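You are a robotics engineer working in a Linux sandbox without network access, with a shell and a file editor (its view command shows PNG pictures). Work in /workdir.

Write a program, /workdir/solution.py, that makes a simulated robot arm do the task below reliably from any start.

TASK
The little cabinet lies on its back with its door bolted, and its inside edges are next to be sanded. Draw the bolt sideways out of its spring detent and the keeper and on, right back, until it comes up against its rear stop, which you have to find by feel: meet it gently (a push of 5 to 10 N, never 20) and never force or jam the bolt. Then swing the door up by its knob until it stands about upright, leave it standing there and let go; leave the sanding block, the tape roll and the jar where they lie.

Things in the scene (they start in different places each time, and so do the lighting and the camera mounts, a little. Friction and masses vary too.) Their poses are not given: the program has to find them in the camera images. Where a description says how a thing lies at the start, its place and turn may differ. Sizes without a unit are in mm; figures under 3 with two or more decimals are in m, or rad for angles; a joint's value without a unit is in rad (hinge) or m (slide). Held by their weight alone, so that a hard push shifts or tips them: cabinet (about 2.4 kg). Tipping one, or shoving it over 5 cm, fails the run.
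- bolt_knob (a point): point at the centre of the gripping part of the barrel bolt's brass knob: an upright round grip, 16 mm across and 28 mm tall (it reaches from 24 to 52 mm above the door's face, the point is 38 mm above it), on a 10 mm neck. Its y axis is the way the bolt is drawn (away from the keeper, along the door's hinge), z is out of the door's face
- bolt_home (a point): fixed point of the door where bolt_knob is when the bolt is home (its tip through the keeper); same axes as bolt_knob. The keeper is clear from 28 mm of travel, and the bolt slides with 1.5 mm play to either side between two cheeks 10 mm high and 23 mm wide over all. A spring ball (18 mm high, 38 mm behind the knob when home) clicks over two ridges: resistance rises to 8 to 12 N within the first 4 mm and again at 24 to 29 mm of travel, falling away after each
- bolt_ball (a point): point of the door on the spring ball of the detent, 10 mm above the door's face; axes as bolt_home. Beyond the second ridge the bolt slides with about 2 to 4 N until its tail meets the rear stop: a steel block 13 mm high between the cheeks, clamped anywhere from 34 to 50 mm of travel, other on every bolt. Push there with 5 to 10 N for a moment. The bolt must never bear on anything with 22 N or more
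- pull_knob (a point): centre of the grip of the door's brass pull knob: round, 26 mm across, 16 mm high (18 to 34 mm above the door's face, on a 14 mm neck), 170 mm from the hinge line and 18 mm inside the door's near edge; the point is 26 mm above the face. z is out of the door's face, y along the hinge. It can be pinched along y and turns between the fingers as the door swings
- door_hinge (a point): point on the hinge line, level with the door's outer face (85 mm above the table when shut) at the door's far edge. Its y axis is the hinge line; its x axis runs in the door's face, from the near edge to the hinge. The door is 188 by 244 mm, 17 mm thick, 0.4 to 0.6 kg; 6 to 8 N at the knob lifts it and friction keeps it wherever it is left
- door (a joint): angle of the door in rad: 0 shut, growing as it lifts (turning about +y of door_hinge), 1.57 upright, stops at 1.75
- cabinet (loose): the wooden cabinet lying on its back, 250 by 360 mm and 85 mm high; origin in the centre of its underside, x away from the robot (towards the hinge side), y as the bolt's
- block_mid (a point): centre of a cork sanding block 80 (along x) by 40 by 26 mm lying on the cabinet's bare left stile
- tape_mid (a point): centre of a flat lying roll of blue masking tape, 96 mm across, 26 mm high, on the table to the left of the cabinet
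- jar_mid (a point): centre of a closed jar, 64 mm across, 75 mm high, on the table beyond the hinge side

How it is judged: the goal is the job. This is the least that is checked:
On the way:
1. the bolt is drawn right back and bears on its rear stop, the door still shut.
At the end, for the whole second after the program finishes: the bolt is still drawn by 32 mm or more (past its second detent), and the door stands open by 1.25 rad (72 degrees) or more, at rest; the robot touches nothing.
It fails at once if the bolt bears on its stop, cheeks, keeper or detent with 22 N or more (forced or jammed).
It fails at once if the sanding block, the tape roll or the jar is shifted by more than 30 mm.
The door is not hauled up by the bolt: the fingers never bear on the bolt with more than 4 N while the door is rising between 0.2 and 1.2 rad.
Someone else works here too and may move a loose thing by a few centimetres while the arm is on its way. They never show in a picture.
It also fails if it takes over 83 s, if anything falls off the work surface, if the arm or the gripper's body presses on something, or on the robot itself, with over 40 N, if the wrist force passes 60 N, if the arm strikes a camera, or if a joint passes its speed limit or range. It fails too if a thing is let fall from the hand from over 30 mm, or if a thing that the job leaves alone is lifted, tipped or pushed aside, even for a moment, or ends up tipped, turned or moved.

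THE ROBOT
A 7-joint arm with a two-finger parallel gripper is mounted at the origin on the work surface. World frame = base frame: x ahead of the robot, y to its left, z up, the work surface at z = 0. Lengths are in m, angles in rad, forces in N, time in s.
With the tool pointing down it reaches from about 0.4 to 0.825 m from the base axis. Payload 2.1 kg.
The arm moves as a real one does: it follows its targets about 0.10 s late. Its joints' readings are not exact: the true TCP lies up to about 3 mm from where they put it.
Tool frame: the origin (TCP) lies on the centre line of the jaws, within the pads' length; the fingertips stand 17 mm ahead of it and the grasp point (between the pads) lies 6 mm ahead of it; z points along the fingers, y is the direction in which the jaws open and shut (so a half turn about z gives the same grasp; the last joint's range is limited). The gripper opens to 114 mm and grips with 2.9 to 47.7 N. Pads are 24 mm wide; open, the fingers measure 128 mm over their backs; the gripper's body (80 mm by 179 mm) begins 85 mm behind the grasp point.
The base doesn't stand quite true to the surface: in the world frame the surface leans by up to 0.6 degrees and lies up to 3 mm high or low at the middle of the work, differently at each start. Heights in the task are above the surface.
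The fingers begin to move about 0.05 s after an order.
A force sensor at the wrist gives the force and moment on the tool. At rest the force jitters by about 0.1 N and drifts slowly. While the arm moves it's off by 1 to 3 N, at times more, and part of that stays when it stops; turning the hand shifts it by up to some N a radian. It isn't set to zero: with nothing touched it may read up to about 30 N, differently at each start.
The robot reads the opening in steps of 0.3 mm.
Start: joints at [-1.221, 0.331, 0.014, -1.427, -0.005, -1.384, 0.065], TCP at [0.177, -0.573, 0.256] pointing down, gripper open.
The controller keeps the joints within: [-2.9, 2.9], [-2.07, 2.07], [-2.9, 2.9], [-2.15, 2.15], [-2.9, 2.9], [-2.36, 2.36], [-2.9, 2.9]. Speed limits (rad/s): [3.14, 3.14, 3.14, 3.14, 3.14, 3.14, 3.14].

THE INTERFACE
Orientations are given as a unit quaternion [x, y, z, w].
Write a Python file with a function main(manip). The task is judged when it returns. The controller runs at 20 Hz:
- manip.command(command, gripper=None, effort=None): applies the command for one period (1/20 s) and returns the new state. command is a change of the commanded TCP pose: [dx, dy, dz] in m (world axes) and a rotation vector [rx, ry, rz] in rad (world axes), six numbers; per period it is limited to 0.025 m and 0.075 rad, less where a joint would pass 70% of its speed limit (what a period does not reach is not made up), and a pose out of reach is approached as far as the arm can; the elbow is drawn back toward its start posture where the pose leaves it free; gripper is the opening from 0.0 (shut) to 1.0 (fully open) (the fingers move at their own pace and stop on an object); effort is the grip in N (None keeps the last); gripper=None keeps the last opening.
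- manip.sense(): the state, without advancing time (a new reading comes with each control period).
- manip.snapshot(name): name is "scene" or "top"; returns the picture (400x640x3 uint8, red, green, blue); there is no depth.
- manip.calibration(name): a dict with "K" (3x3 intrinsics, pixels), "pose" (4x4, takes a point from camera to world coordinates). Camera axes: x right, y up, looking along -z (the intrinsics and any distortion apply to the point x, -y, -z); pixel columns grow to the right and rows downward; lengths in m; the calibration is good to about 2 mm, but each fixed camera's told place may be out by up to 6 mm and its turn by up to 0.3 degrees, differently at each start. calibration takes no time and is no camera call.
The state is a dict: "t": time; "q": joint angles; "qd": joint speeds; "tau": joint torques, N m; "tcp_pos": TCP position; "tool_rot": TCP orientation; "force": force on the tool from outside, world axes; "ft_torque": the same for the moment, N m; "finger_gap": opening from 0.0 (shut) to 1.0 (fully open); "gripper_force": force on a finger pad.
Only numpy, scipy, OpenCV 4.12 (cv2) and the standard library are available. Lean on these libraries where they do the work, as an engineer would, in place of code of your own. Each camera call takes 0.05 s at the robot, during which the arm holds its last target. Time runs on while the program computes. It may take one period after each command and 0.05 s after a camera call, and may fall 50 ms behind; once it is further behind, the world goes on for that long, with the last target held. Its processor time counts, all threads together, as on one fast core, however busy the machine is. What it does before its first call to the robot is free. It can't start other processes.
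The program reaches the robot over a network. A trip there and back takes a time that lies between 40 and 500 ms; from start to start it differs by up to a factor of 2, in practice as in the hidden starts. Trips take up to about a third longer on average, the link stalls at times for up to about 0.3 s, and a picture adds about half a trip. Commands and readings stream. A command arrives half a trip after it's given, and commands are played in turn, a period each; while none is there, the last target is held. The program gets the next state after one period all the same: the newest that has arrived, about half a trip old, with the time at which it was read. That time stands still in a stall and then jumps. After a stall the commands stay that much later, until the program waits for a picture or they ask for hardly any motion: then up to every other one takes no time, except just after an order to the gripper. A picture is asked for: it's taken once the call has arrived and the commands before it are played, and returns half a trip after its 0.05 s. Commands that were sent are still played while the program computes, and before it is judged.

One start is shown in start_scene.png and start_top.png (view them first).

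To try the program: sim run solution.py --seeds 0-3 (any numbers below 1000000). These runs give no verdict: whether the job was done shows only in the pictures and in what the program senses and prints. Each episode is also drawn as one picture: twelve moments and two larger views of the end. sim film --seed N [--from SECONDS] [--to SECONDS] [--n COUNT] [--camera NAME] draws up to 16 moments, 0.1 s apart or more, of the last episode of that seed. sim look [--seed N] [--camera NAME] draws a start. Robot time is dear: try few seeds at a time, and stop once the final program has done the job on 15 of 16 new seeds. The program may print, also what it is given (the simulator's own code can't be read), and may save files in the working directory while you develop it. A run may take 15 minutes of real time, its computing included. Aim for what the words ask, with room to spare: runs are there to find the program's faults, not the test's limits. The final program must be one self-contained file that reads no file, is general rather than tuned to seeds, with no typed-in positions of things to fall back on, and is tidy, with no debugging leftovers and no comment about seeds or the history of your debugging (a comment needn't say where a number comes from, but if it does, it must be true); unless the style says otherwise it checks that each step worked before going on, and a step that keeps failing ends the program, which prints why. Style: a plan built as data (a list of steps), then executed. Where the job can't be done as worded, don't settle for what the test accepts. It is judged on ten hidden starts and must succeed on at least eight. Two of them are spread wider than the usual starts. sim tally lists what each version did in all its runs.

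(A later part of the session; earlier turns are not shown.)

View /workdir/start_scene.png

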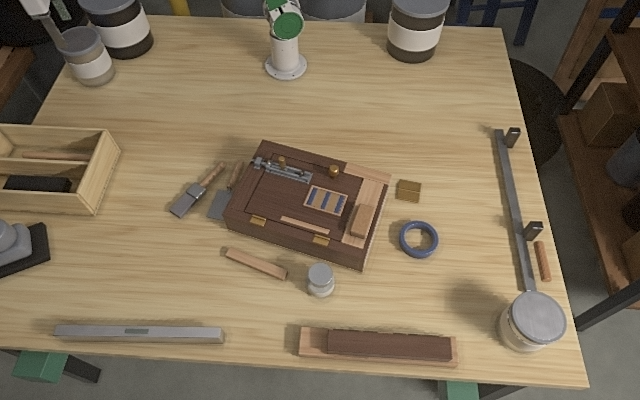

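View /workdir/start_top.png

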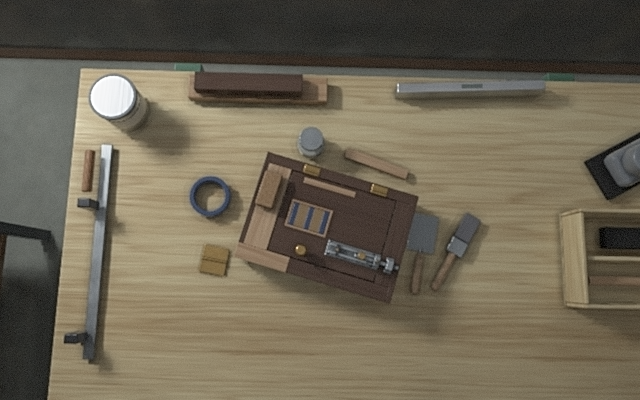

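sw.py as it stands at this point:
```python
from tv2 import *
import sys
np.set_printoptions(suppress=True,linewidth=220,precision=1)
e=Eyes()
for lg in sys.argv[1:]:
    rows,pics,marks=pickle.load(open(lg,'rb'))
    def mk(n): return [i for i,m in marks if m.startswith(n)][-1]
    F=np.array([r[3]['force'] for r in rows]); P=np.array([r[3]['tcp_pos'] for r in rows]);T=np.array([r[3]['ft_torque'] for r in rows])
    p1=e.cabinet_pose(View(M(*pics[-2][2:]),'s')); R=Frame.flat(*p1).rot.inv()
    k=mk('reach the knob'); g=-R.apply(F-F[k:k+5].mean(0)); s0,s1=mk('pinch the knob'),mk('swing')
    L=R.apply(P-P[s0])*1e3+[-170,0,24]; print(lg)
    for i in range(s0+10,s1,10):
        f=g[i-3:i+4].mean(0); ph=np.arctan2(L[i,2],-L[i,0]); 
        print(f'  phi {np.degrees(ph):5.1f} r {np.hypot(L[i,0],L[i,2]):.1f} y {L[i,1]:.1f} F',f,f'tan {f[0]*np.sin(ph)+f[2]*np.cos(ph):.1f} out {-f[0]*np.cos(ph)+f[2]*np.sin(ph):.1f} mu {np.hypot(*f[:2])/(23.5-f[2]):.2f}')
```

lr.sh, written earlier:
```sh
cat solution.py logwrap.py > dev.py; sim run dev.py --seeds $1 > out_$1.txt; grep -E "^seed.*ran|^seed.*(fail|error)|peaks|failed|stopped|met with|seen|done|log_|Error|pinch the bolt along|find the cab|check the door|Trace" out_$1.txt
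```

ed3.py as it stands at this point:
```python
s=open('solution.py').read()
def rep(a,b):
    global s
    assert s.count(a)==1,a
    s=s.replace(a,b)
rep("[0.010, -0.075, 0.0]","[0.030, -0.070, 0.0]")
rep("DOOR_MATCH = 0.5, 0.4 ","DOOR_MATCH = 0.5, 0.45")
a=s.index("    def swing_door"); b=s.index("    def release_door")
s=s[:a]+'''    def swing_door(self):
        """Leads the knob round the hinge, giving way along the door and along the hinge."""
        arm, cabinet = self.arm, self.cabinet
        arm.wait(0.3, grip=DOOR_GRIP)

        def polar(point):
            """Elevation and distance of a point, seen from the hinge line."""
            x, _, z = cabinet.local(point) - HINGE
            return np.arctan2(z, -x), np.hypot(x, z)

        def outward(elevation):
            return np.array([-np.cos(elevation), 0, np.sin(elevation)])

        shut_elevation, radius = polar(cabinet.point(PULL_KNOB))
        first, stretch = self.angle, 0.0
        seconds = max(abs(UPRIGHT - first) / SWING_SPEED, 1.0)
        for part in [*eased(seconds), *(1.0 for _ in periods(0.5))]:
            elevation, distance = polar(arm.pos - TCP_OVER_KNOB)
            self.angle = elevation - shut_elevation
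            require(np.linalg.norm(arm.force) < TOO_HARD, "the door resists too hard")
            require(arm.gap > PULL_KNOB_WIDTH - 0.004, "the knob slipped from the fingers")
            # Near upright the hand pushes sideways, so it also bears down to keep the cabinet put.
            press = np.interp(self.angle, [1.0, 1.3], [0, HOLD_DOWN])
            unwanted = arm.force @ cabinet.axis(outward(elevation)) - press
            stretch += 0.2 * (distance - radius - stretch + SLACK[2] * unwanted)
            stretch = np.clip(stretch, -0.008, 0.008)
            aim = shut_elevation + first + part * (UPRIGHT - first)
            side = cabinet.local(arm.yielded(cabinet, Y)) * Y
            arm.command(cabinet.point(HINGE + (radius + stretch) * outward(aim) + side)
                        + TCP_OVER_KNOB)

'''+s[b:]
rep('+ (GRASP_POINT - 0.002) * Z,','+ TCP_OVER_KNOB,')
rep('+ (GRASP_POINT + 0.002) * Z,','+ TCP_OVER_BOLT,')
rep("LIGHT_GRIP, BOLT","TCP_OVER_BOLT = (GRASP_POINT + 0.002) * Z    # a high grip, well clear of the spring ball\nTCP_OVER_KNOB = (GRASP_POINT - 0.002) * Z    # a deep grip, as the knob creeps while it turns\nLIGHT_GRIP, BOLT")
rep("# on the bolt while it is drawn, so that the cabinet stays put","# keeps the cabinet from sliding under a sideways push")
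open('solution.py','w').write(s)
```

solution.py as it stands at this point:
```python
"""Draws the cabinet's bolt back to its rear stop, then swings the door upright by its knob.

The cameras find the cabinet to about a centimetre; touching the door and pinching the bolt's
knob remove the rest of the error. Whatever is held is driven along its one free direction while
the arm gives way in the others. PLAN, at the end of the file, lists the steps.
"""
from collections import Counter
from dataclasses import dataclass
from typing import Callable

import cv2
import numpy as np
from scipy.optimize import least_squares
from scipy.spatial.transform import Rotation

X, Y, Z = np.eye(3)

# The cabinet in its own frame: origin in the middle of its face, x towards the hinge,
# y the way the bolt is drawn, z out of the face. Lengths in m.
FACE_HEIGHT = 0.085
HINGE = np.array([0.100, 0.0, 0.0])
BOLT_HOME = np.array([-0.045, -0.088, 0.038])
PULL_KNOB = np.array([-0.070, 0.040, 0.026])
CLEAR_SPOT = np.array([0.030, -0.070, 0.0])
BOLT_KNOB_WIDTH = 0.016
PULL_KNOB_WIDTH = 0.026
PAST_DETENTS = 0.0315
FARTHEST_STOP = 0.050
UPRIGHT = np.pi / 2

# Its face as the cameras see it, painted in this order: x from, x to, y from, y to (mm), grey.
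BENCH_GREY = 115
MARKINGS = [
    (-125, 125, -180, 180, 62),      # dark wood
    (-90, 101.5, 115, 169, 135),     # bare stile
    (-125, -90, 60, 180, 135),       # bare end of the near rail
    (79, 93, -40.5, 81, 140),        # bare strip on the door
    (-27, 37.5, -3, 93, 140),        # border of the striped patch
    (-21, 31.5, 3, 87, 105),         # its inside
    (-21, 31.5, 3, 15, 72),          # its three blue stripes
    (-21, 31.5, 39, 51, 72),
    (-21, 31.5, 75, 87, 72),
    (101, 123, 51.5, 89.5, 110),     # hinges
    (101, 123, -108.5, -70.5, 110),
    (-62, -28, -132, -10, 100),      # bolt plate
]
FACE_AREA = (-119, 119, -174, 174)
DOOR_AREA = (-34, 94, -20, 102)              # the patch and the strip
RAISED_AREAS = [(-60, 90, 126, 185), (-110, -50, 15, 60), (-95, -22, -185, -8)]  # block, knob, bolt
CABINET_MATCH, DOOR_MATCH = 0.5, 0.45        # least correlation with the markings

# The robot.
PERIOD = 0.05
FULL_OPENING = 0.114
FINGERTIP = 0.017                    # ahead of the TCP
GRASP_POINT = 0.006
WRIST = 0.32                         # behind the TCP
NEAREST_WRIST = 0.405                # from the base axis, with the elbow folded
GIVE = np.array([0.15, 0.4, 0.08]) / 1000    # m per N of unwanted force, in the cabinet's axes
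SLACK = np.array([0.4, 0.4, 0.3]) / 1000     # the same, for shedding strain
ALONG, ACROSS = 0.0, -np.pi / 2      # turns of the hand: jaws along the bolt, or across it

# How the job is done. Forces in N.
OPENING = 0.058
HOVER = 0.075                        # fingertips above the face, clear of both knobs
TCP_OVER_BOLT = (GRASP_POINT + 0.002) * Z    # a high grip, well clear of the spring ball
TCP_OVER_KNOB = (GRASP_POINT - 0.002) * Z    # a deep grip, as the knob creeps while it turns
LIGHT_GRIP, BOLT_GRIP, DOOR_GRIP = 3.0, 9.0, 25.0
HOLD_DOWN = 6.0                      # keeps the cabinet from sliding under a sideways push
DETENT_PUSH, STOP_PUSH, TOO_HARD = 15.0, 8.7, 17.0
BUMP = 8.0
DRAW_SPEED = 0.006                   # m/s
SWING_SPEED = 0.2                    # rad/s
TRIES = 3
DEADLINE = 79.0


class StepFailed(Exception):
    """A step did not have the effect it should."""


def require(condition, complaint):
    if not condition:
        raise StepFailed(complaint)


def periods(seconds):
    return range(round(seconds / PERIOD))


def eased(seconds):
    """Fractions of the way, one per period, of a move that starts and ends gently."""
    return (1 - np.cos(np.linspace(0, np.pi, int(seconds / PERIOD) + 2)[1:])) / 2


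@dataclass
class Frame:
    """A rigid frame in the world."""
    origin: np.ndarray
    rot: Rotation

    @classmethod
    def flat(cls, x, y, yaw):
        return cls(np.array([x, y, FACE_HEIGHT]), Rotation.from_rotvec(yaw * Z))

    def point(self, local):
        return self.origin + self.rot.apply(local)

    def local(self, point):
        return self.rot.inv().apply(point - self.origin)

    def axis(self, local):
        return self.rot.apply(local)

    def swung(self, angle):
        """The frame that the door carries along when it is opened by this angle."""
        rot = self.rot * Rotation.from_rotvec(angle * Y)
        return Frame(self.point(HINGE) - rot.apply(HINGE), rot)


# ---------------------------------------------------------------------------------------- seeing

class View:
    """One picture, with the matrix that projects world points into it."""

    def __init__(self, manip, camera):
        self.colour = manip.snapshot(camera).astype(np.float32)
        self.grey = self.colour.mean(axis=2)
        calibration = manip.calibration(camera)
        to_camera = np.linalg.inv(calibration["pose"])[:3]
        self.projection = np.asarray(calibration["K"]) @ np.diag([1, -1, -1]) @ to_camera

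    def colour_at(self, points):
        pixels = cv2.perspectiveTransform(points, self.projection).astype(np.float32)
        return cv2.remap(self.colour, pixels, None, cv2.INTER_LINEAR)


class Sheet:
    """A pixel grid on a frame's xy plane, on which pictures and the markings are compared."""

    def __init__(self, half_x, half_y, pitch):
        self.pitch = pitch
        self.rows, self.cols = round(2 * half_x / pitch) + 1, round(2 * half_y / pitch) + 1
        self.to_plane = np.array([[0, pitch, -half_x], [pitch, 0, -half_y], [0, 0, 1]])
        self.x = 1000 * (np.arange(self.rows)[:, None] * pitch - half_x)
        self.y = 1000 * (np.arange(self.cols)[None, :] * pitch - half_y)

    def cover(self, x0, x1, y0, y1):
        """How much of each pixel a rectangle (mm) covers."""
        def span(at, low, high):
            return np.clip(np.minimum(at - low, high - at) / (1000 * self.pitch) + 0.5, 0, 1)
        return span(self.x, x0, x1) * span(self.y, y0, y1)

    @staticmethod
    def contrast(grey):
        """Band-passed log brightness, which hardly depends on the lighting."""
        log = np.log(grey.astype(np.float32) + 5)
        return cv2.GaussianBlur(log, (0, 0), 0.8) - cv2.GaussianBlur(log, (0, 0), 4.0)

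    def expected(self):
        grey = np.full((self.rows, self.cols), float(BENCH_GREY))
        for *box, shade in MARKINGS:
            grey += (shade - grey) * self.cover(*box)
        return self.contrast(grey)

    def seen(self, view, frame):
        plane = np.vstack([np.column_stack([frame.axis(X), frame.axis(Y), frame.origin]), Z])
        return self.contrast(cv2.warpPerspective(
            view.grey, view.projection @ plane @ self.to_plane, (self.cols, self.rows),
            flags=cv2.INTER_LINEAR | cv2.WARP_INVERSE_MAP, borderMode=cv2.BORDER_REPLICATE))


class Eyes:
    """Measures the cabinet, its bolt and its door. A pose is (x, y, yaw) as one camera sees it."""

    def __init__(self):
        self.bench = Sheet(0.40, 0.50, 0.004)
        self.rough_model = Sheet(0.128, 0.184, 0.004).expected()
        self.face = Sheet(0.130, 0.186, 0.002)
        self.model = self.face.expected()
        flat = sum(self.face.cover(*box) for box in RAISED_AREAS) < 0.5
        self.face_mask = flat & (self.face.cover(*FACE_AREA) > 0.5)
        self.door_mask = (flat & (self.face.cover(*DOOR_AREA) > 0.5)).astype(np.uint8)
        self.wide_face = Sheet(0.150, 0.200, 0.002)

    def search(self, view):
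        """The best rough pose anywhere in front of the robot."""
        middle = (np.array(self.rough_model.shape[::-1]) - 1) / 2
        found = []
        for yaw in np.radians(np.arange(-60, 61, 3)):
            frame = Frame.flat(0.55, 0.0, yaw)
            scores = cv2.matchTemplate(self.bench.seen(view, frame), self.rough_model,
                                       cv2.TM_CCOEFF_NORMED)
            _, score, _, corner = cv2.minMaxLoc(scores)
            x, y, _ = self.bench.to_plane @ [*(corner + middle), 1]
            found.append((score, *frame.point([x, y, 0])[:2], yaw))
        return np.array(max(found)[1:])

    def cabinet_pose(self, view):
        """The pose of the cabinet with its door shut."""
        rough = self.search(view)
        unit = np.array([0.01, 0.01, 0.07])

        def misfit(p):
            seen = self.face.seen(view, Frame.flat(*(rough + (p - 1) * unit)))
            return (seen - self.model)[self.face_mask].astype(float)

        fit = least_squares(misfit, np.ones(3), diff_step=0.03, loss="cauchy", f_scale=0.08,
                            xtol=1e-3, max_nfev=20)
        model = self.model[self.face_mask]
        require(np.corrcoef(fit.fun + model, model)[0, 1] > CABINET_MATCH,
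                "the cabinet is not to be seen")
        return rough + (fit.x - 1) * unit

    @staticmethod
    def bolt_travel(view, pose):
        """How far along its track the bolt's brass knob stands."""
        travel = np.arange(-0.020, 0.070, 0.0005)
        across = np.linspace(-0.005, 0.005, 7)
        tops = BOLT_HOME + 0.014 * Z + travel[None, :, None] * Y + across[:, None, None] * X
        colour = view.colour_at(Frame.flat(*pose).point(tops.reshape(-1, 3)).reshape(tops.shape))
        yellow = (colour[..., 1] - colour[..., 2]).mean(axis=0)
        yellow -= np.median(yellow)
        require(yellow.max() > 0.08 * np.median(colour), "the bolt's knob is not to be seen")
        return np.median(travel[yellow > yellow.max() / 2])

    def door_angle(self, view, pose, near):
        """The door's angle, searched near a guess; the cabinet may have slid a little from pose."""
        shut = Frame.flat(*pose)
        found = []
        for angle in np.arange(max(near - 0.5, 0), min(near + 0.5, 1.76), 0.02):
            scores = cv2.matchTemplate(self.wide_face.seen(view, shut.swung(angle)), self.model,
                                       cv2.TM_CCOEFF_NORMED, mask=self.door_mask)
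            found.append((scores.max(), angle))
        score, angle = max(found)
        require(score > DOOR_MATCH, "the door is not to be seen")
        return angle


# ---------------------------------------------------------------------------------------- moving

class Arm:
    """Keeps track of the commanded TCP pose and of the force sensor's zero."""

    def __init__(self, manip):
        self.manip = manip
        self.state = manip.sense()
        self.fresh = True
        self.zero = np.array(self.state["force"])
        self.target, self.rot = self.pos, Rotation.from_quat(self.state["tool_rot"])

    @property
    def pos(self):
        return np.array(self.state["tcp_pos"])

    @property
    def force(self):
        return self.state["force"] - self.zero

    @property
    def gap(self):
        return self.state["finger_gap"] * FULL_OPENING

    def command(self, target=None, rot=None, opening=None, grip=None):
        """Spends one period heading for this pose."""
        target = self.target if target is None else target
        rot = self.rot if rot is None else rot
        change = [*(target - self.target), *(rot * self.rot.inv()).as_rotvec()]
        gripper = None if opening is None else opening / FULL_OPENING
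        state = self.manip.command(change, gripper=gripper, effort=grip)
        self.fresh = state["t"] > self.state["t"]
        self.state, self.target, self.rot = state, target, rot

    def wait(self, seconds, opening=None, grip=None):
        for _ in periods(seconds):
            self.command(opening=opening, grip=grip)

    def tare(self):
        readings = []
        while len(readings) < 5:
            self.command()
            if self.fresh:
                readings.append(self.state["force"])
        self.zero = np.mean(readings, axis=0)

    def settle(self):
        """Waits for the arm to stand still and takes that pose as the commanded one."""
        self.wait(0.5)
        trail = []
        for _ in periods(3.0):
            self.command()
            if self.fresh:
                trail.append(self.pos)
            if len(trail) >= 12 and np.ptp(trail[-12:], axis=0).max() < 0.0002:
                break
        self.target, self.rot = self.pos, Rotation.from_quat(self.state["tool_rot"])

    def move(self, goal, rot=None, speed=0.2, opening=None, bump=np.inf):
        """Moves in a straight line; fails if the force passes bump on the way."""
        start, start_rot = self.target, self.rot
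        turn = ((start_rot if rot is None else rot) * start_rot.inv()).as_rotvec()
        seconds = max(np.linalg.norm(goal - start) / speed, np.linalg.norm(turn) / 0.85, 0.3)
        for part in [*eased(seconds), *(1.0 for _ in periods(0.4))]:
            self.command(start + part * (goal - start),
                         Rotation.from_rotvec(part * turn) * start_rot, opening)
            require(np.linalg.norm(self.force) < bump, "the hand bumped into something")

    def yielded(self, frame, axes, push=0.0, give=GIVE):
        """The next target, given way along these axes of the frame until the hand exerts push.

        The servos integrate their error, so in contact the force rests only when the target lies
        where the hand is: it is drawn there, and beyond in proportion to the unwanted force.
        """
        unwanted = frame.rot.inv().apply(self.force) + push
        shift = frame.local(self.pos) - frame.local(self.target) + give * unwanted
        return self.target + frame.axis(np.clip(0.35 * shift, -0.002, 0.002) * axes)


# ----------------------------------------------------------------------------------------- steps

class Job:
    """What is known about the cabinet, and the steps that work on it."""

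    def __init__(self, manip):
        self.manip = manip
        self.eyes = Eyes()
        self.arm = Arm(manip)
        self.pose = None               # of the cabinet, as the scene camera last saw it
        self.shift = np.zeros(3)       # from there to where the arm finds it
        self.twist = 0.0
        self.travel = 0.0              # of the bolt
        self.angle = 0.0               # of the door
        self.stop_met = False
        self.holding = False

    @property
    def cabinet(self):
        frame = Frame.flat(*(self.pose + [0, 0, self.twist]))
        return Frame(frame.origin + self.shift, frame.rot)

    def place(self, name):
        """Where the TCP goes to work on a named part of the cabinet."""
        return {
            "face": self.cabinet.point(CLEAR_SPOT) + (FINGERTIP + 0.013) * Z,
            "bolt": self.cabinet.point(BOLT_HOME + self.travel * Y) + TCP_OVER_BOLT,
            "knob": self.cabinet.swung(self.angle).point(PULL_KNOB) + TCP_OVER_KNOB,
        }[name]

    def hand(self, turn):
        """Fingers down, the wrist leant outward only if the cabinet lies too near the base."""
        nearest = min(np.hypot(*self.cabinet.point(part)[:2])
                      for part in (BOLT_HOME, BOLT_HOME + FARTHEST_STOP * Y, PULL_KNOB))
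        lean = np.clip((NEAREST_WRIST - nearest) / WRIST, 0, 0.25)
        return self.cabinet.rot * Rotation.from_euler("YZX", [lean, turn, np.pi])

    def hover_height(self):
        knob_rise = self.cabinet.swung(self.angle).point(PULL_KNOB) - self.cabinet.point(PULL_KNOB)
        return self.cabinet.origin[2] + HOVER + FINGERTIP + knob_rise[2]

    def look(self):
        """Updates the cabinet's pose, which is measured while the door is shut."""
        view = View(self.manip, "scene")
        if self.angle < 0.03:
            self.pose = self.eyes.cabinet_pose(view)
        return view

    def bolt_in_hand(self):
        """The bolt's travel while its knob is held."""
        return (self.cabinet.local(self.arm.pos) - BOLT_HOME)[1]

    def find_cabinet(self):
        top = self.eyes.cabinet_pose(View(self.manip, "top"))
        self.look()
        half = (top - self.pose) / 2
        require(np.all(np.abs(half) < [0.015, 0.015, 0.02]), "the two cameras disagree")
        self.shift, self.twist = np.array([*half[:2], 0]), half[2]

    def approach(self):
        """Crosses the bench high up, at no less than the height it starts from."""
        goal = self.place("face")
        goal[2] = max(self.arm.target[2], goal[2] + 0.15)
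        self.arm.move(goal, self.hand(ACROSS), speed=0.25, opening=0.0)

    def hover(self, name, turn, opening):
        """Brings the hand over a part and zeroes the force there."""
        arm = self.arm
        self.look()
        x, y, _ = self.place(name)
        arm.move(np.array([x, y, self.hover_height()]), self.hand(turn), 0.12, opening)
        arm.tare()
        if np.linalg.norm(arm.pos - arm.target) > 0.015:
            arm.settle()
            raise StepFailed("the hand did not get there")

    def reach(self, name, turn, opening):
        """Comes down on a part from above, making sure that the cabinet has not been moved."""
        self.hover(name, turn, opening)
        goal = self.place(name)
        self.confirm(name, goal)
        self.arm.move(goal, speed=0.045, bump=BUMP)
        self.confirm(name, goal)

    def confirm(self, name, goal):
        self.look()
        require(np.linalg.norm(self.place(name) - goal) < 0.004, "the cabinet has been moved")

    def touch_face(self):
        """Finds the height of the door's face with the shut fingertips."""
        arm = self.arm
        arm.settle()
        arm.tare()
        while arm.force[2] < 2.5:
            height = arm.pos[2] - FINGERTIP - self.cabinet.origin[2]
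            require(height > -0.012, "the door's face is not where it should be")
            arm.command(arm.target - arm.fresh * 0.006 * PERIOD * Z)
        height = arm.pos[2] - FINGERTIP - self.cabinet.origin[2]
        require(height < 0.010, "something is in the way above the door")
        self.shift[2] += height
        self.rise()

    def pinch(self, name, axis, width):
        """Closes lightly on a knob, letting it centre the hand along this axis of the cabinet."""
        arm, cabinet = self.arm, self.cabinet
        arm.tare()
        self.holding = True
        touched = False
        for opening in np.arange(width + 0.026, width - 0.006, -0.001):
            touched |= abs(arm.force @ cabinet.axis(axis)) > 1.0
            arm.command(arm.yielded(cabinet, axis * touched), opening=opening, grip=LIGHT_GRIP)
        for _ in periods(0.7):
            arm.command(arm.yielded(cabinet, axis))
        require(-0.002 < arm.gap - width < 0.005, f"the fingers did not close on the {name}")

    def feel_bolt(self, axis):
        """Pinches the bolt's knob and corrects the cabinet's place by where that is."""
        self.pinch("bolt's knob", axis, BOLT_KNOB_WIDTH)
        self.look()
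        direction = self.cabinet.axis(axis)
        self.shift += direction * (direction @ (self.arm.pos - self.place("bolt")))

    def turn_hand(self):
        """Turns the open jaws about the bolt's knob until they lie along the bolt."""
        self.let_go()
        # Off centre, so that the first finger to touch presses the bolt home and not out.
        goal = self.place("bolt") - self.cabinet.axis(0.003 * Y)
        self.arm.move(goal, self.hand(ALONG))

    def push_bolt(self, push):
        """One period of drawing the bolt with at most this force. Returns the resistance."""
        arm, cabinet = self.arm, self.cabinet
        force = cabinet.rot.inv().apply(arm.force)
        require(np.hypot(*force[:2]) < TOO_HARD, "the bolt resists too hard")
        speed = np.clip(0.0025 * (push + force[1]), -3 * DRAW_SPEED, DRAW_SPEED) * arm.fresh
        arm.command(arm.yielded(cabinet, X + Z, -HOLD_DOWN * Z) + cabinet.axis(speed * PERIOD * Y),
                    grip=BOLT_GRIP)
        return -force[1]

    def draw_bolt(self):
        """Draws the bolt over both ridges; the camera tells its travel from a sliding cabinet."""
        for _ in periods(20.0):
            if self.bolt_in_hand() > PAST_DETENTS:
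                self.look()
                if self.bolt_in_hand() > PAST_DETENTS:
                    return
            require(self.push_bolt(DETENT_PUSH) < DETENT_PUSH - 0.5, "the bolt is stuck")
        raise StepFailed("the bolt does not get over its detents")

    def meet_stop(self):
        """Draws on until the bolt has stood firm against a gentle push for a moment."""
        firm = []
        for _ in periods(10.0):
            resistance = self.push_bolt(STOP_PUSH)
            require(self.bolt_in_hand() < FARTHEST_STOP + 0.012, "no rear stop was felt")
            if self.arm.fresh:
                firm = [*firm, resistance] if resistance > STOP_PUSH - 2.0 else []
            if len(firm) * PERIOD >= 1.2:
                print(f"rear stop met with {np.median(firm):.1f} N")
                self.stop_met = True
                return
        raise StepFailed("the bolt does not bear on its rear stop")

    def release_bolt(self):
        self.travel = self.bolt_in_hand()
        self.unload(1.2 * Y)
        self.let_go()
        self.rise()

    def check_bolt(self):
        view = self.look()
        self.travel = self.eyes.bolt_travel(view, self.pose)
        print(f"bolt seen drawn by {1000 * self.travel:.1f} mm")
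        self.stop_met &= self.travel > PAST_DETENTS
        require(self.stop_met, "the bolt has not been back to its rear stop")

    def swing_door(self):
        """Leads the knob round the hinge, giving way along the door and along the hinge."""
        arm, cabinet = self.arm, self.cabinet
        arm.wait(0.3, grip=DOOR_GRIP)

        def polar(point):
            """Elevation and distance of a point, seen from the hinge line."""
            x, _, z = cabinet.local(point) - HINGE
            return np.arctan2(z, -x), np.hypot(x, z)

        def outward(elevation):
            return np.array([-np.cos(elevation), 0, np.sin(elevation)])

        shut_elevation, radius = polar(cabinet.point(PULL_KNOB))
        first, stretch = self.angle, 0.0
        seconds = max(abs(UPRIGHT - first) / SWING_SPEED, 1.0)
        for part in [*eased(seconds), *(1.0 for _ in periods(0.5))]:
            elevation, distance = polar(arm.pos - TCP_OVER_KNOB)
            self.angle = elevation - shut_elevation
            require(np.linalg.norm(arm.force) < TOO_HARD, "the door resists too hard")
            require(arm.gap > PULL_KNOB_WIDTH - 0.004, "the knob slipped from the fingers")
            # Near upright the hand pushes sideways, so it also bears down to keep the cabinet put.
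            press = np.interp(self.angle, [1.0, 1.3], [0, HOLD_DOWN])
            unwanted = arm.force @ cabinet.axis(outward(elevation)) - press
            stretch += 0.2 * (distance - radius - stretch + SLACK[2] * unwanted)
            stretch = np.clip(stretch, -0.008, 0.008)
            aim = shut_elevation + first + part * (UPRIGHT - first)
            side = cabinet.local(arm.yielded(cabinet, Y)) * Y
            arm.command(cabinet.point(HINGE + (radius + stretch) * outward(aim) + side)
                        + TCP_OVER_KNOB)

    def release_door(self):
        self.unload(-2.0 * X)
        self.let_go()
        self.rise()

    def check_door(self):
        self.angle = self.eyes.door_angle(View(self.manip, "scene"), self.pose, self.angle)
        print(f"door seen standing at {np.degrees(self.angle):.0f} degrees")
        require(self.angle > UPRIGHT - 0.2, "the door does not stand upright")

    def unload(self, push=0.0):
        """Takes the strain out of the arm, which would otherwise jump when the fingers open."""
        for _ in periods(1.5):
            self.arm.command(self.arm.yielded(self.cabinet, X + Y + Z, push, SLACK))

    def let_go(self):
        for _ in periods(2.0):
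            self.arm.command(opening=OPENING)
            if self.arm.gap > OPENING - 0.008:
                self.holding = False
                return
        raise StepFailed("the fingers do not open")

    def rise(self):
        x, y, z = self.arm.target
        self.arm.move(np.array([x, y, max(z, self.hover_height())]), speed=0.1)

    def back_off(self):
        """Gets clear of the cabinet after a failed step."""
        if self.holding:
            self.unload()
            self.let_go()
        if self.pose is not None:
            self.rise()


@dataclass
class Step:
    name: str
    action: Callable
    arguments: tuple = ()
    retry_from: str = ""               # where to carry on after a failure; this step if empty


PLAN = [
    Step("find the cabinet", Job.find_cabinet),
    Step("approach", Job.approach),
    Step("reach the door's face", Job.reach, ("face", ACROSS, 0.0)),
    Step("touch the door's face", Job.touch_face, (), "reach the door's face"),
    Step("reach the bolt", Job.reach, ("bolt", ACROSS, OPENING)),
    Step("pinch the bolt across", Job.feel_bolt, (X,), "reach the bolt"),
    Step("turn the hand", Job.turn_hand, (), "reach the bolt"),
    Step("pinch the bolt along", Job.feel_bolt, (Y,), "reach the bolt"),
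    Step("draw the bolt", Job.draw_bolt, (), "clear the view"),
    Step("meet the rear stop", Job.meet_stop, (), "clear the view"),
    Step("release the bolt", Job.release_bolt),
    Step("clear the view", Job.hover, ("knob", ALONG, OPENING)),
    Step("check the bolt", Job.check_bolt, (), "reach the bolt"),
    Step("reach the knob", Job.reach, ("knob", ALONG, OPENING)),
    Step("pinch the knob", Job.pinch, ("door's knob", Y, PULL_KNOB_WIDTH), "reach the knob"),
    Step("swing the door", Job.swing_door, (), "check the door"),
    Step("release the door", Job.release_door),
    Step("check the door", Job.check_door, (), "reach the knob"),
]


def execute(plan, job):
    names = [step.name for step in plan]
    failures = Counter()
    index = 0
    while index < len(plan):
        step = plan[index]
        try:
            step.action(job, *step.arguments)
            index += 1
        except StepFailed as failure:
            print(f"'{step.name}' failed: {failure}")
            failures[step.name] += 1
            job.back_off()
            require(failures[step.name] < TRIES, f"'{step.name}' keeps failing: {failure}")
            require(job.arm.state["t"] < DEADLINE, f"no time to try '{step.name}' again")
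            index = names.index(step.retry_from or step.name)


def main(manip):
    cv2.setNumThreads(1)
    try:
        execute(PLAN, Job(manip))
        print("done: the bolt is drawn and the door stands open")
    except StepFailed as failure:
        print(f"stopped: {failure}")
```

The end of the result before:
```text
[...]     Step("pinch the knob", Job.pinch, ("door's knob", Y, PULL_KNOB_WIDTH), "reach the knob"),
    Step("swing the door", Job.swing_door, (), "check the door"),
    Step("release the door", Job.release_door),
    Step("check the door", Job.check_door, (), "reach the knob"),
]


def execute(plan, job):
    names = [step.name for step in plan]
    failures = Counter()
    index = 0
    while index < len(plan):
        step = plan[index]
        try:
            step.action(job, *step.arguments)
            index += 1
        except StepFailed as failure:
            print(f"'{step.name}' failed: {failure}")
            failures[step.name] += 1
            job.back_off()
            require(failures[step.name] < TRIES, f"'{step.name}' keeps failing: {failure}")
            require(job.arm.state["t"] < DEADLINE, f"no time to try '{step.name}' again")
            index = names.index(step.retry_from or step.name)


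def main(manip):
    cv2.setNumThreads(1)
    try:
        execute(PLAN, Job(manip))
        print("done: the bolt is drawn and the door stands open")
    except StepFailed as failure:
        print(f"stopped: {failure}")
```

```bash
cd /workdir; cat > ed5.py <<'E'
s=open('solution.py').read()
def rep(a,b):
    global s
    assert s.count(a)==1,a
    s=s.replace(a,b)
rep('''            # Near upright the hand pushes sideways, so it also bears down to keep the cabinet put.
            press = np.interp(self.angle, [1.0, 1.3], [0, HOLD_DOWN])
            unwanted = arm.force @ cabinet.axis(outward(elevation)) - press
            stretch += 0.2 * (distance - radius - stretch + SLACK[2] * unwanted)
''','''            # Near upright the push is sideways: aiming low keeps weight on the cabinet's underside.
            dip = np.interp(self.angle, [1.0, 1.3], [0, 0.004])
            strain = arm.force @ cabinet.axis(outward(elevation))
            stretch += 0.2 * (distance - dip + SLACK[2] * strain - radius - stretch)
''')
rep("# keeps the cabinet from sliding under a sideways push","# on the bolt while it is drawn, so that the cabinet stays put")
open('solution.py','w').write(s)
E
python3 ed5.py; bash lr.sh 17-18; python3 st.py out_17-18.txt; python3 sw.py $(grep -o 'data/log.*' out_17-18.txt) | awk 'NR%18>7||NR%18==0'
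```

```text
seed 17: ran (59.46 s, 1.35 s of it while the program computed)
  peaks (forces smoothed over 0.04 s; joint_speed as a share of its limit): {'wrist_N': 9.66, 'joint_speed': 0.41}
    [35.1] rear stop met with 8.3 N
    [40.0] bolt seen drawn by 44.5 mm
    [58.1] door seen standing at 91 degrees
    [58.1] done: the bolt is drawn and the door stands open
    data/log_61852.pkl
seed 18: ran (59.52 s, 1.23 s of it while the program computed)
  peaks (forces smoothed over 0.04 s; joint_speed as a share of its limit): {'wrist_N': 11.38, 'joint_speed': 0.41}
    [35.3] rear stop met with 8.6 N
    [40.1] bolt seen drawn by 42.0 mm
    [58.2] door seen standing at 90 degrees
    [58.2] done: the bolt is drawn and the door stands open
    data/log_49180.pkl
17 incomplete
18 incomplete
Traceback (most recent call last):
  File "/workdir/st.py", line 26, in <module>
    cv2.imwrite('pics/diff.png',np.vstack([np.hstack(diffs[i:i+4]) for i in range(0,len(diffs),4)]))
                                ~~~~~~~~~^^^^^^^^^^^^^^^^^^^^^^^^^^^^^^^^^^^^^^^^^^^^^^^^^^^^^^^^^^
ValueError: need at least one array to concatenate
Traceback (most recent call last):
  File "/workdir/sw.py", line 10, in <module>
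    k=mk('reach the knob'); g=-R.apply(F-F[k:k+5].mean(0)); s0,s1=mk('pinch the knob'),mk('swing')
  File "/workdir/sw.py", line 7, in mk
    def mk(n): return [i for i,m in marks if m.startswith(n)][-1]
                      ~~~~~~~~~~~~~~~~~~~~~~~~~~~~~~~~~~~~~~~^^^^
IndexError: list index out of range
```

```bash
cd /workdir; sed -i "s/    k=mk('reach the knob'); g=\(.*\); s0,s1=.*/    s0=[i for i,r in enumerate(rows) if r[2]==25][0]; s1=s0+174; k=s0-51; g=\1/" sw.py; python3 sw.py data/log_61852.pkl data/log_49180.pkl | awk 'NR%18>7||NR%18==0'
```

```text
  phi  35.0 r 171.2 y -0.8 F [1.8 0.3 8.8] tan 8.2 out 3.6 mu 0.12
  phi  43.1 r 171.1 y -1.0 F [ 5.7 -0.1  5.8] tan 8.1 out -0.2 mu 0.32
  phi  52.3 r 171.0 y -1.2 F [5.1 0.6 6.4] tan 8.0 out 1.9 mu 0.30
  phi  61.4 r 171.0 y -1.5 F [6.  0.3 5.4] tan 7.8 out 1.9 mu 0.33
  phi  70.1 r 171.1 y -1.7 F [ 5.8 -0.3  4.7] tan 7.0 out 2.5 mu 0.31
  phi  78.2 r 171.2 y -1.8 F [5.6 0.3 3.2] tan 6.1 out 2.0 mu 0.28
  phi  85.5 r 171.4 y -2.0 F [ 6.   0.4 -0.1] tan 6.0 out -0.6 mu 0.26
  phi  91.3 r 171.6 y -2.1 F [ 5.7  0.  -0.6] tan 5.7 out -0.4 mu 0.24
  phi  95.5 r 171.8 y -2.1 F [ 5.5 -0.3 -0.1] tan 5.5 out 0.5 mu 0.23
  phi  98.3 r 171.8 y -2.1 F [ 4.9 -0.2 -4.2] tan 5.4 out -3.5 mu 0.18
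  phi  99.1 r 171.8 y -2.2 F [ 4.3 -0.2 -5.2] tan 5.1 out -4.4 mu 0.15
  phi  37.9 r 171.6 y -0.5 F [3.  0.1 8.6] tan 8.6 out 3.0 mu 0.20
  phi  45.3 r 171.6 y -0.6 F [5.6 0.7 7.1] tan 9.0 out 1.1 mu 0.34
  phi  54.5 r 171.7 y -0.7 F [6.  0.9 6.5] tan 8.7 out 1.8 mu 0.36
  phi  63.5 r 171.8 y -0.8 F [5.2 0.8 5.6] tan 7.1 out 2.7 mu 0.29
  phi  72.1 r 172.0 y -0.8 F [6.2 0.4 5.1] tan 7.5 out 2.9 mu 0.34
  phi  80.1 r 172.3 y -0.9 F [6.4 0.8 2. ] tan 6.7 out 0.9 mu 0.30
  phi  87.0 r 172.5 y -0.9 F [5.8 0.9 0.3] tan 5.8 out 0.0 mu 0.25
  phi  92.3 r 172.8 y -0.9 F [ 5.5  0.3 -0.1] tan 5.5 out 0.2 mu 0.23
  phi  96.3 r 172.9 y -0.9 F [5.5 0.7 0.2] tan 5.4 out 0.9 mu 0.24
  phi  98.5 r 173.1 y -1.0 F [5.5 0.3 0.5] tan 5.4 out 1.3 mu 0.24
  phi  99.2 r 173.0 y -1.0 F [ 4.3  0.1 -5.2] tan 5.0 out -4.4 mu 0.15
```

```bash
cd /workdir; sim run solution.py --seeds 100-103 | grep -v "printed"; sim run solution.py --seeds 104-107 | grep -v printed
```

```text
seed 100: ran (58.33 s, 1.28 s of it while the program computed)
  peaks (forces smoothed over 0.04 s; joint_speed as a share of its limit): {'wrist_N': 10.28, 'joint_speed': 0.42}
    rear stop met with 8.3 N
    bolt seen drawn by 39.8 mm
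    door seen standing at 91 degrees
    done: the bolt is drawn and the door stands open
seed 101: ran (59.77 s, 1.13 s of it while the program computed)
  peaks (forces smoothed over 0.04 s; joint_speed as a share of its limit): {'wrist_N': 9.72, 'joint_speed': 0.41}
    rear stop met with 8.1 N
    bolt seen drawn by 51.3 mm
    door seen standing at 91 degrees
    done: the bolt is drawn and the door stands open
seed 102: ran (61.01 s, 1.37 s of it while the program computed)
  peaks (forces smoothed over 0.04 s; joint_speed as a share of its limit): {'wrist_N': 9.76, 'joint_speed': 0.41}
    rear stop met with 8.2 N
    bolt seen drawn by 51.3 mm
    door seen standing at 91 degrees
    done: the bolt is drawn and the door stands open
seed 103: ran (59.19 s, 1.12 s of it while the program computed)
  peaks (forces smoothed over 0.04 s; joint_speed as a share of its limit): {'wrist_N': 9.54, 'joint_speed': 0.41}
    rear stop met with 8.2 N
    bolt seen drawn by 40.0 mm
    door seen standing at 90 degrees
    done: the bolt is drawn and the door stands open
seed 100 drawn, picture: /workdir/pics/film_29_100.png
seed 101 drawn, picture: /workdir/pics/film_29_101.png
seed 102 drawn, picture: /workdir/pics/film_29_102.png
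seed 103 drawn, picture: /workdir/pics/film_29_103.png
4 run
seed 104: ran (57.38 s, 1.2 s of it while the program computed)
  peaks (forces smoothed over 0.04 s; joint_speed as a share of its limit): {'wrist_N': 10.35, 'joint_speed': 0.42}
    rear stop met with 8.2 N
    bolt seen drawn by 42.3 mm
    door seen standing at 92 degrees
    done: the bolt is drawn and the door stands open
seed 105: ran (59.43 s, 1.13 s of it while the program computed)
  peaks (forces smoothed over 0.04 s; joint_speed as a share of its limit): {'wrist_N': 9.76, 'joint_speed': 0.42}
    rear stop met with 8.2 N
    bolt seen drawn by 44.8 mm
    door seen standing at 92 degrees
    done: the bolt is drawn and the door stands open
seed 106: ran (58.19 s, 1.38 s of it while the program computed)
  peaks (forces smoothed over 0.04 s; joint_speed as a share of its limit): {'wrist_N': 9.33, 'joint_speed': 0.41}
    rear stop met with 8.3 N
    bolt seen drawn by 38.5 mm
    door seen standing at 90 degrees
    done: the bolt is drawn and the door stands open
seed 107: ran (59.28 s, 1.25 s of it while the program computed)
  peaks (forces smoothed over 0.04 s; joint_speed as a share of its limit): {'wrist_N': 9.22, 'joint_speed': 0.42}
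    rear stop met with 8.3 N
    bolt seen drawn by 37.3 mm
    door seen standing at 91 degrees
    done: the bolt is drawn and the door stands open
seed 104 drawn, picture: /workdir/pics/film_33_104.png
seed 105 drawn, picture: /workdir/pics/film_33_105.png
seed 106 drawn, picture: /workdir/pics/film_33_106.png
seed 107 drawn, picture: /workdir/pics/film_33_107.png
4 run
```

```bash
cd /workdir; sim run solution.py --seeds 108-111 | grep -v "printed"; sim run solution.py --seeds 112-115 | grep -v printed; sim tally
```

View /workdir/pics/film_29_102.png

```text
seed 108: ran (57.66 s, 1.19 s of it while the program computed)
  peaks (forces smoothed over 0.04 s; joint_speed as a share of its limit): {'wrist_N': 10.64, 'joint_speed': 0.42}
    rear stop met with 8.4 N
    bolt seen drawn by 40.8 mm
    door seen standing at 95 degrees
    done: the bolt is drawn and the door stands open
seed 109: ran (56.87 s, 1.24 s of it while the program computed)
  peaks (forces smoothed over 0.04 s; joint_speed as a share of its limit): {'wrist_N': 9.34, 'joint_speed': 0.41}
    rear stop met with 8.4 N
    bolt seen drawn by 36.8 mm
    door seen standing at 90 degrees
    done: the bolt is drawn and the door stands open
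seed 110: ran (57.65 s, 1.28 s of it while the program computed)
  peaks (forces smoothed over 0.04 s; joint_speed as a share of its limit): {'wrist_N': 10.04, 'joint_speed': 0.41}
    rear stop met with 8.5 N
    bolt seen drawn by 37.8 mm
    door seen standing at 93 degrees
    done: the bolt is drawn and the door stands open
seed 111: ran (59.03 s, 1.21 s of it while the program computed)
  peaks (forces smoothed over 0.04 s; joint_speed as a share of its limit): {'wrist_N': 9.19, 'joint_speed': 0.42}
    rear stop met with 8.5 N
    bolt seen drawn by 47.3 mm
    door seen standing at 92 degrees
    done: the bolt is drawn and the door stands open
seed 108 drawn, picture: /workdir/pics/film_37_108.png
seed 109 drawn, picture: /workdir/pics/film_37_109.png
seed 110 drawn, picture: /workdir/pics/film_37_110.png
seed 111 drawn, picture: /workdir/pics/film_37_111.png
4 run
seed 112: ran (58.78 s, 1.25 s of it while the program computed)
  peaks (forces smoothed over 0.04 s; joint_speed as a share of its limit): {'wrist_N': 10.65, 'joint_speed': 0.41}
    rear stop met with 8.1 N
    bolt seen drawn by 41.8 mm
    door seen standing at 90 degrees
    done: the bolt is drawn and the door stands open
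seed 113: ran (58.88 s, 1.26 s of it while the program computed)
  peaks (forces smoothed over 0.04 s; joint_speed as a share of its limit): {'wrist_N': 9.5, 'joint_speed': 0.41}
    rear stop met with 8.5 N
    bolt seen drawn by 41.0 mm
    door seen standing at 90 degrees
    done: the bolt is drawn and the door stands open
seed 114: ran (60.28 s, 1.15 s of it while the program computed)
  peaks (forces smoothed over 0.04 s; joint_speed as a share of its limit): {'wrist_N': 10.16, 'joint_speed': 0.42}
    rear stop met with 8.4 N
    bolt seen drawn by 46.8 mm
    door seen standing at 90 degrees
    done: the bolt is drawn and the door stands open
seed 115: ran (57.87 s, 1.22 s of it while the program computed)
  peaks (forces smoothed over 0.04 s; joint_speed as a share of its limit): {'wrist_N': 9.78, 'joint_speed': 0.42}
    rear stop met with 8.4 N
    bolt seen drawn by 37.3 mm
    door seen standing at 90 degrees
    done: the bolt is drawn and the door stands open
seed 112 drawn, picture: /workdir/pics/film_41_112.png
seed 113 drawn, picture: /workdir/pics/film_41_113.png
seed 114 drawn, picture: /workdir/pics/film_41_114.png
seed 115 drawn, picture: /workdir/pics/film_41_115.png
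4 run
version 1, grab.py: 2 runs, on seeds 0-1; peak wrist force 1 N, highest fall 0 mm, largest shift of a thing to be left alone 0 mm
version 2, grab.py: 10 runs, on seeds 2-11; peak wrist force 1 N, highest fall 0 mm, largest shift of a thing to be left alone 0 mm
version 3, dev.py: 1 runs, on seeds 3; peak wrist force 9 N, highest fall 0 mm, largest shift of a thing to be left alone 3 mm
version 4, dev.py: 1 runs, on seeds 3; peak wrist force 12 N, highest fall 0 mm, largest shift of a thing to be left alone 0 mm
version 5, dev.py: 3 runs, on seeds 0,7-8; peak wrist force 11 N, highest fall 0 mm, largest shift of a thing to be left alone 0 mm
version 6, dev.py: 4 runs, on seeds 0,12-14; peak wrist force 11 N, highest fall 0 mm, largest shift of a thing to be left alone 0 mm
version 7, dev.py: 1 runs, on seeds 15; peak wrist force 12 N, highest fall 0 mm, largest shift of a thing to be left alone 0 mm
version 8, dev.py: 1 runs, on seeds 16; peak wrist force 11 N, highest fall 0 mm, largest shift of a thing to be left alone 0 mm
version 9, dev.py: 2 runs, on seeds 17-18; peak wrist force 11 N, highest fall 0 mm, largest shift of a thing to be left alone 0 mm
version 10, solution.py as it stands: 16 runs, on seeds 100-115; peak wrist force 11 N, highest fall 0 mm, largest shift of a thing to be left alone 0 mm
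```

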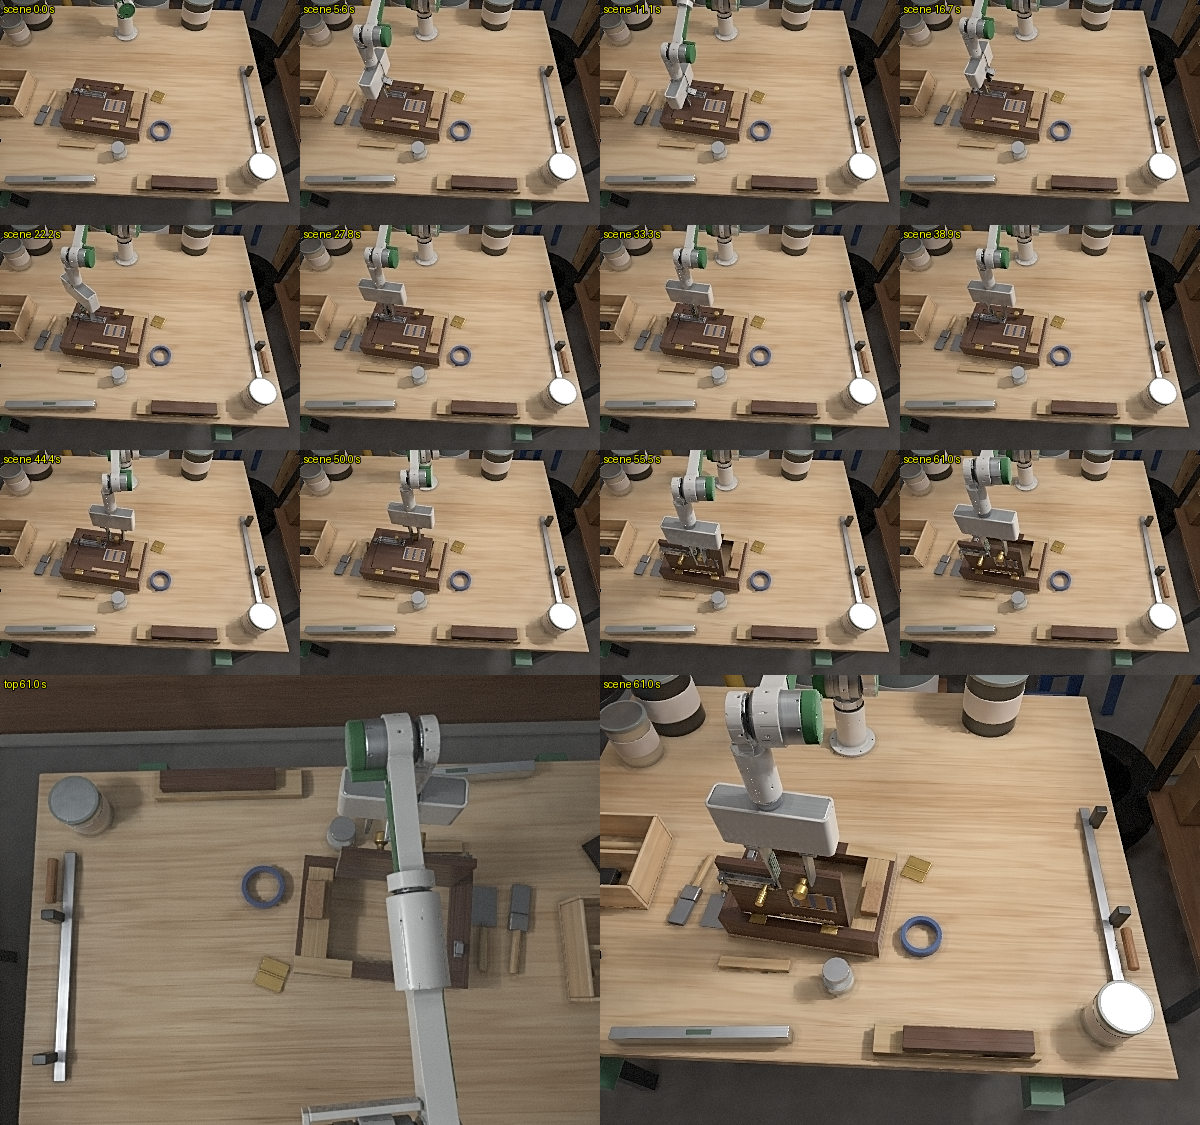

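View /workdir/pics/film_37_108.png

```bash
cd /workdir; mkdir -p scratch; for f in *.py *.txt *.sh; do [ $f = solution.py ] || mv $f scratch/; done; rm -rf __pycache__; ls; grep -nE "seed|open\(|debug" solution.py; sed -n 1,72p solution.py
```

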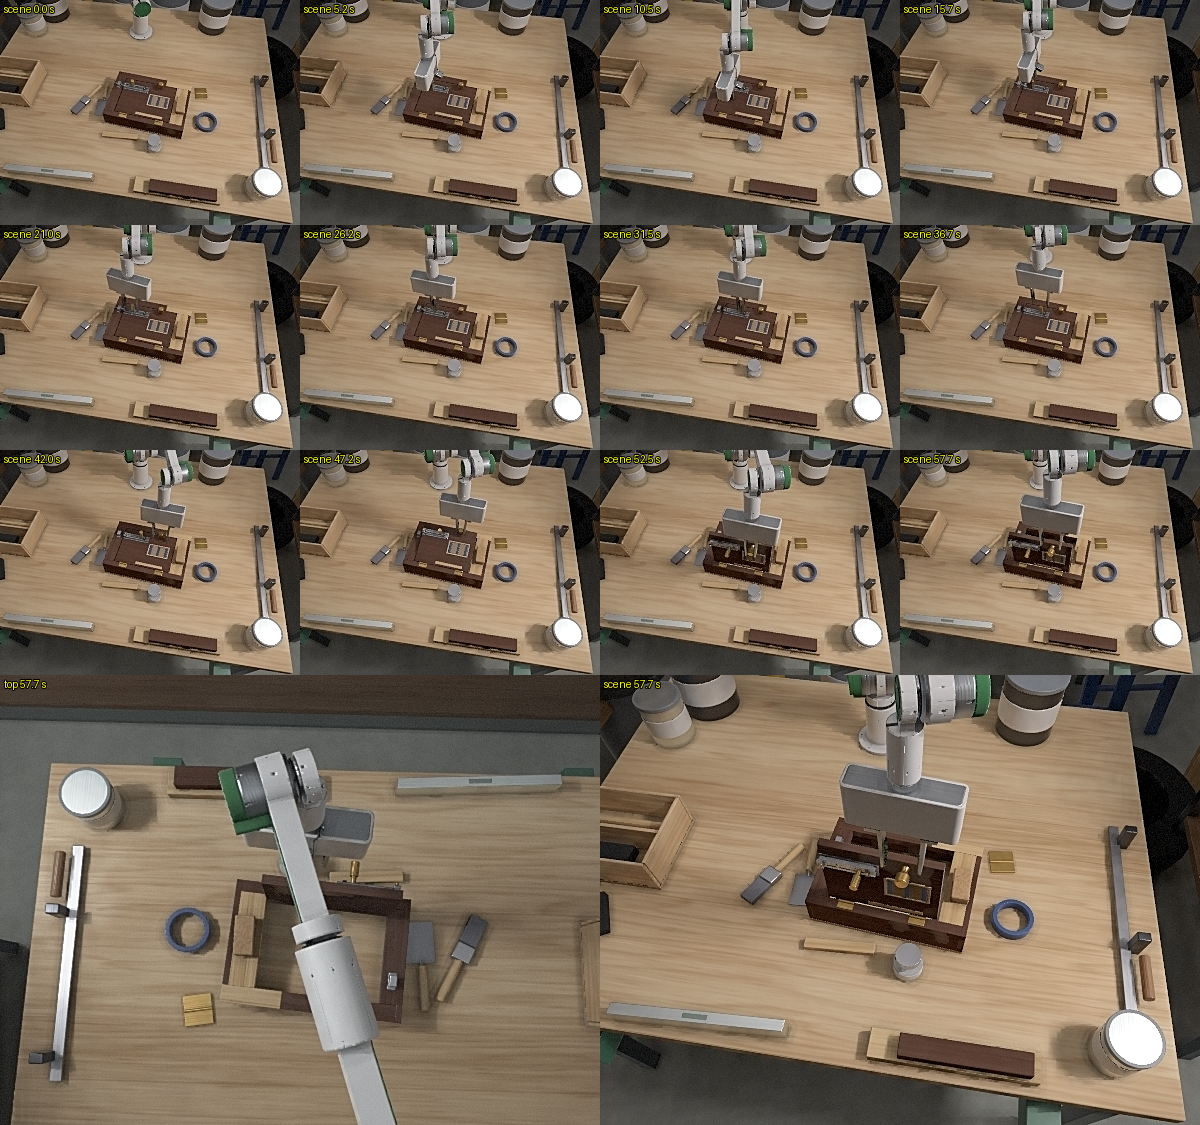

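```text
data
pics
scratch
solution.py
start_scene.png
start_top.png
"""Draws the cabinet's bolt back to its rear stop, then swings the door upright by its knob.

The cameras find the cabinet to about a centimetre; touching the door and pinching the bolt's
knob remove the rest of the error. Whatever is held is driven along its one free direction while
the arm gives way in the others. PLAN, at the end of the file, lists the steps.
"""
from collections import Counter
from dataclasses import dataclass
from typing import Callable

import cv2
import numpy as np
from scipy.optimize import least_squares
from scipy.spatial.transform import Rotation

X, Y, Z = np.eye(3)

# The cabinet in its own frame: origin in the middle of its face, x towards the hinge,
# y the way the bolt is drawn, z out of the face. Lengths in m.
FACE_HEIGHT = 0.085
HINGE = np.array([0.100, 0.0, 0.0])
BOLT_HOME = np.array([-0.045, -0.088, 0.038])
PULL_KNOB = np.array([-0.070, 0.040, 0.026])
CLEAR_SPOT = np.array([0.030, -0.070, 0.0])
BOLT_KNOB_WIDTH = 0.016
PULL_KNOB_WIDTH = 0.026
PAST_DETENTS = 0.0315
FARTHEST_STOP = 0.050
UPRIGHT = np.pi / 2

# Its face as the cameras see it, painted in this order: x from, x to, y from, y to (mm), grey.
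BENCH_GREY = 115
MARKINGS = [
    (-125, 125, -180, 180, 62),      # dark wood
    (-90, 101.5, 115, 169, 135),     # bare stile
    (-125, -90, 60, 180, 135),       # bare end of the near rail
    (79, 93, -40.5, 81, 140),        # bare strip on the door
    (-27, 37.5, -3, 93, 140),        # border of the striped patch
    (-21, 31.5, 3, 87, 105),         # its inside
    (-21, 31.5, 3, 15, 72),          # its three blue stripes
    (-21, 31.5, 39, 51, 72),
    (-21, 31.5, 75, 87, 72),
    (101, 123, 51.5, 89.5, 110),     # hinges
    (101, 123, -108.5, -70.5, 110),
    (-62, -28, -132, -10, 100),      # bolt plate
]
FACE_AREA = (-119, 119, -174, 174)
DOOR_AREA = (-34, 94, -20, 102)              # the patch and the strip
RAISED_AREAS = [(-60, 90, 126, 185), (-110, -50, 15, 60), (-95, -22, -185, -8)]  # block, knob, bolt
CABINET_MATCH, DOOR_MATCH = 0.5, 0.45        # least correlation with the markings

# The robot.
PERIOD = 0.05
FULL_OPENING = 0.114
FINGERTIP = 0.017                    # ahead of the TCP
GRASP_POINT = 0.006
WRIST = 0.32                         # behind the TCP
NEAREST_WRIST = 0.405                # from the base axis, with the elbow folded
GIVE = np.array([0.15, 0.4, 0.08]) / 1000    # m per N of unwanted force, in the cabinet's axes
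SLACK = np.array([0.4, 0.4, 0.3]) / 1000     # the same, for shedding strain
ALONG, ACROSS = 0.0, -np.pi / 2      # turns of the hand: jaws along the bolt, or across it

# How the job is done. Forces in N.
OPENING = 0.058
HOVER = 0.075                        # fingertips above the face, clear of both knobs
TCP_OVER_BOLT = (GRASP_POINT + 0.002) * Z    # a high grip, well clear of the spring ball
TCP_OVER_KNOB = (GRASP_POINT - 0.002) * Z    # a deep grip, as the knob creeps while it turns
LIGHT_GRIP, BOLT_GRIP, DOOR_GRIP = 3.0, 9.0, 25.0
HOLD_DOWN = 6.0                      # on the bolt while it is drawn, so that the cabinet stays put
DETENT_PUSH, STOP_PUSH, TOO_HARD = 15.0, 8.7, 17.0
BUMP = 8.0
DRAW_SPEED = 0.006                   # m/s
```

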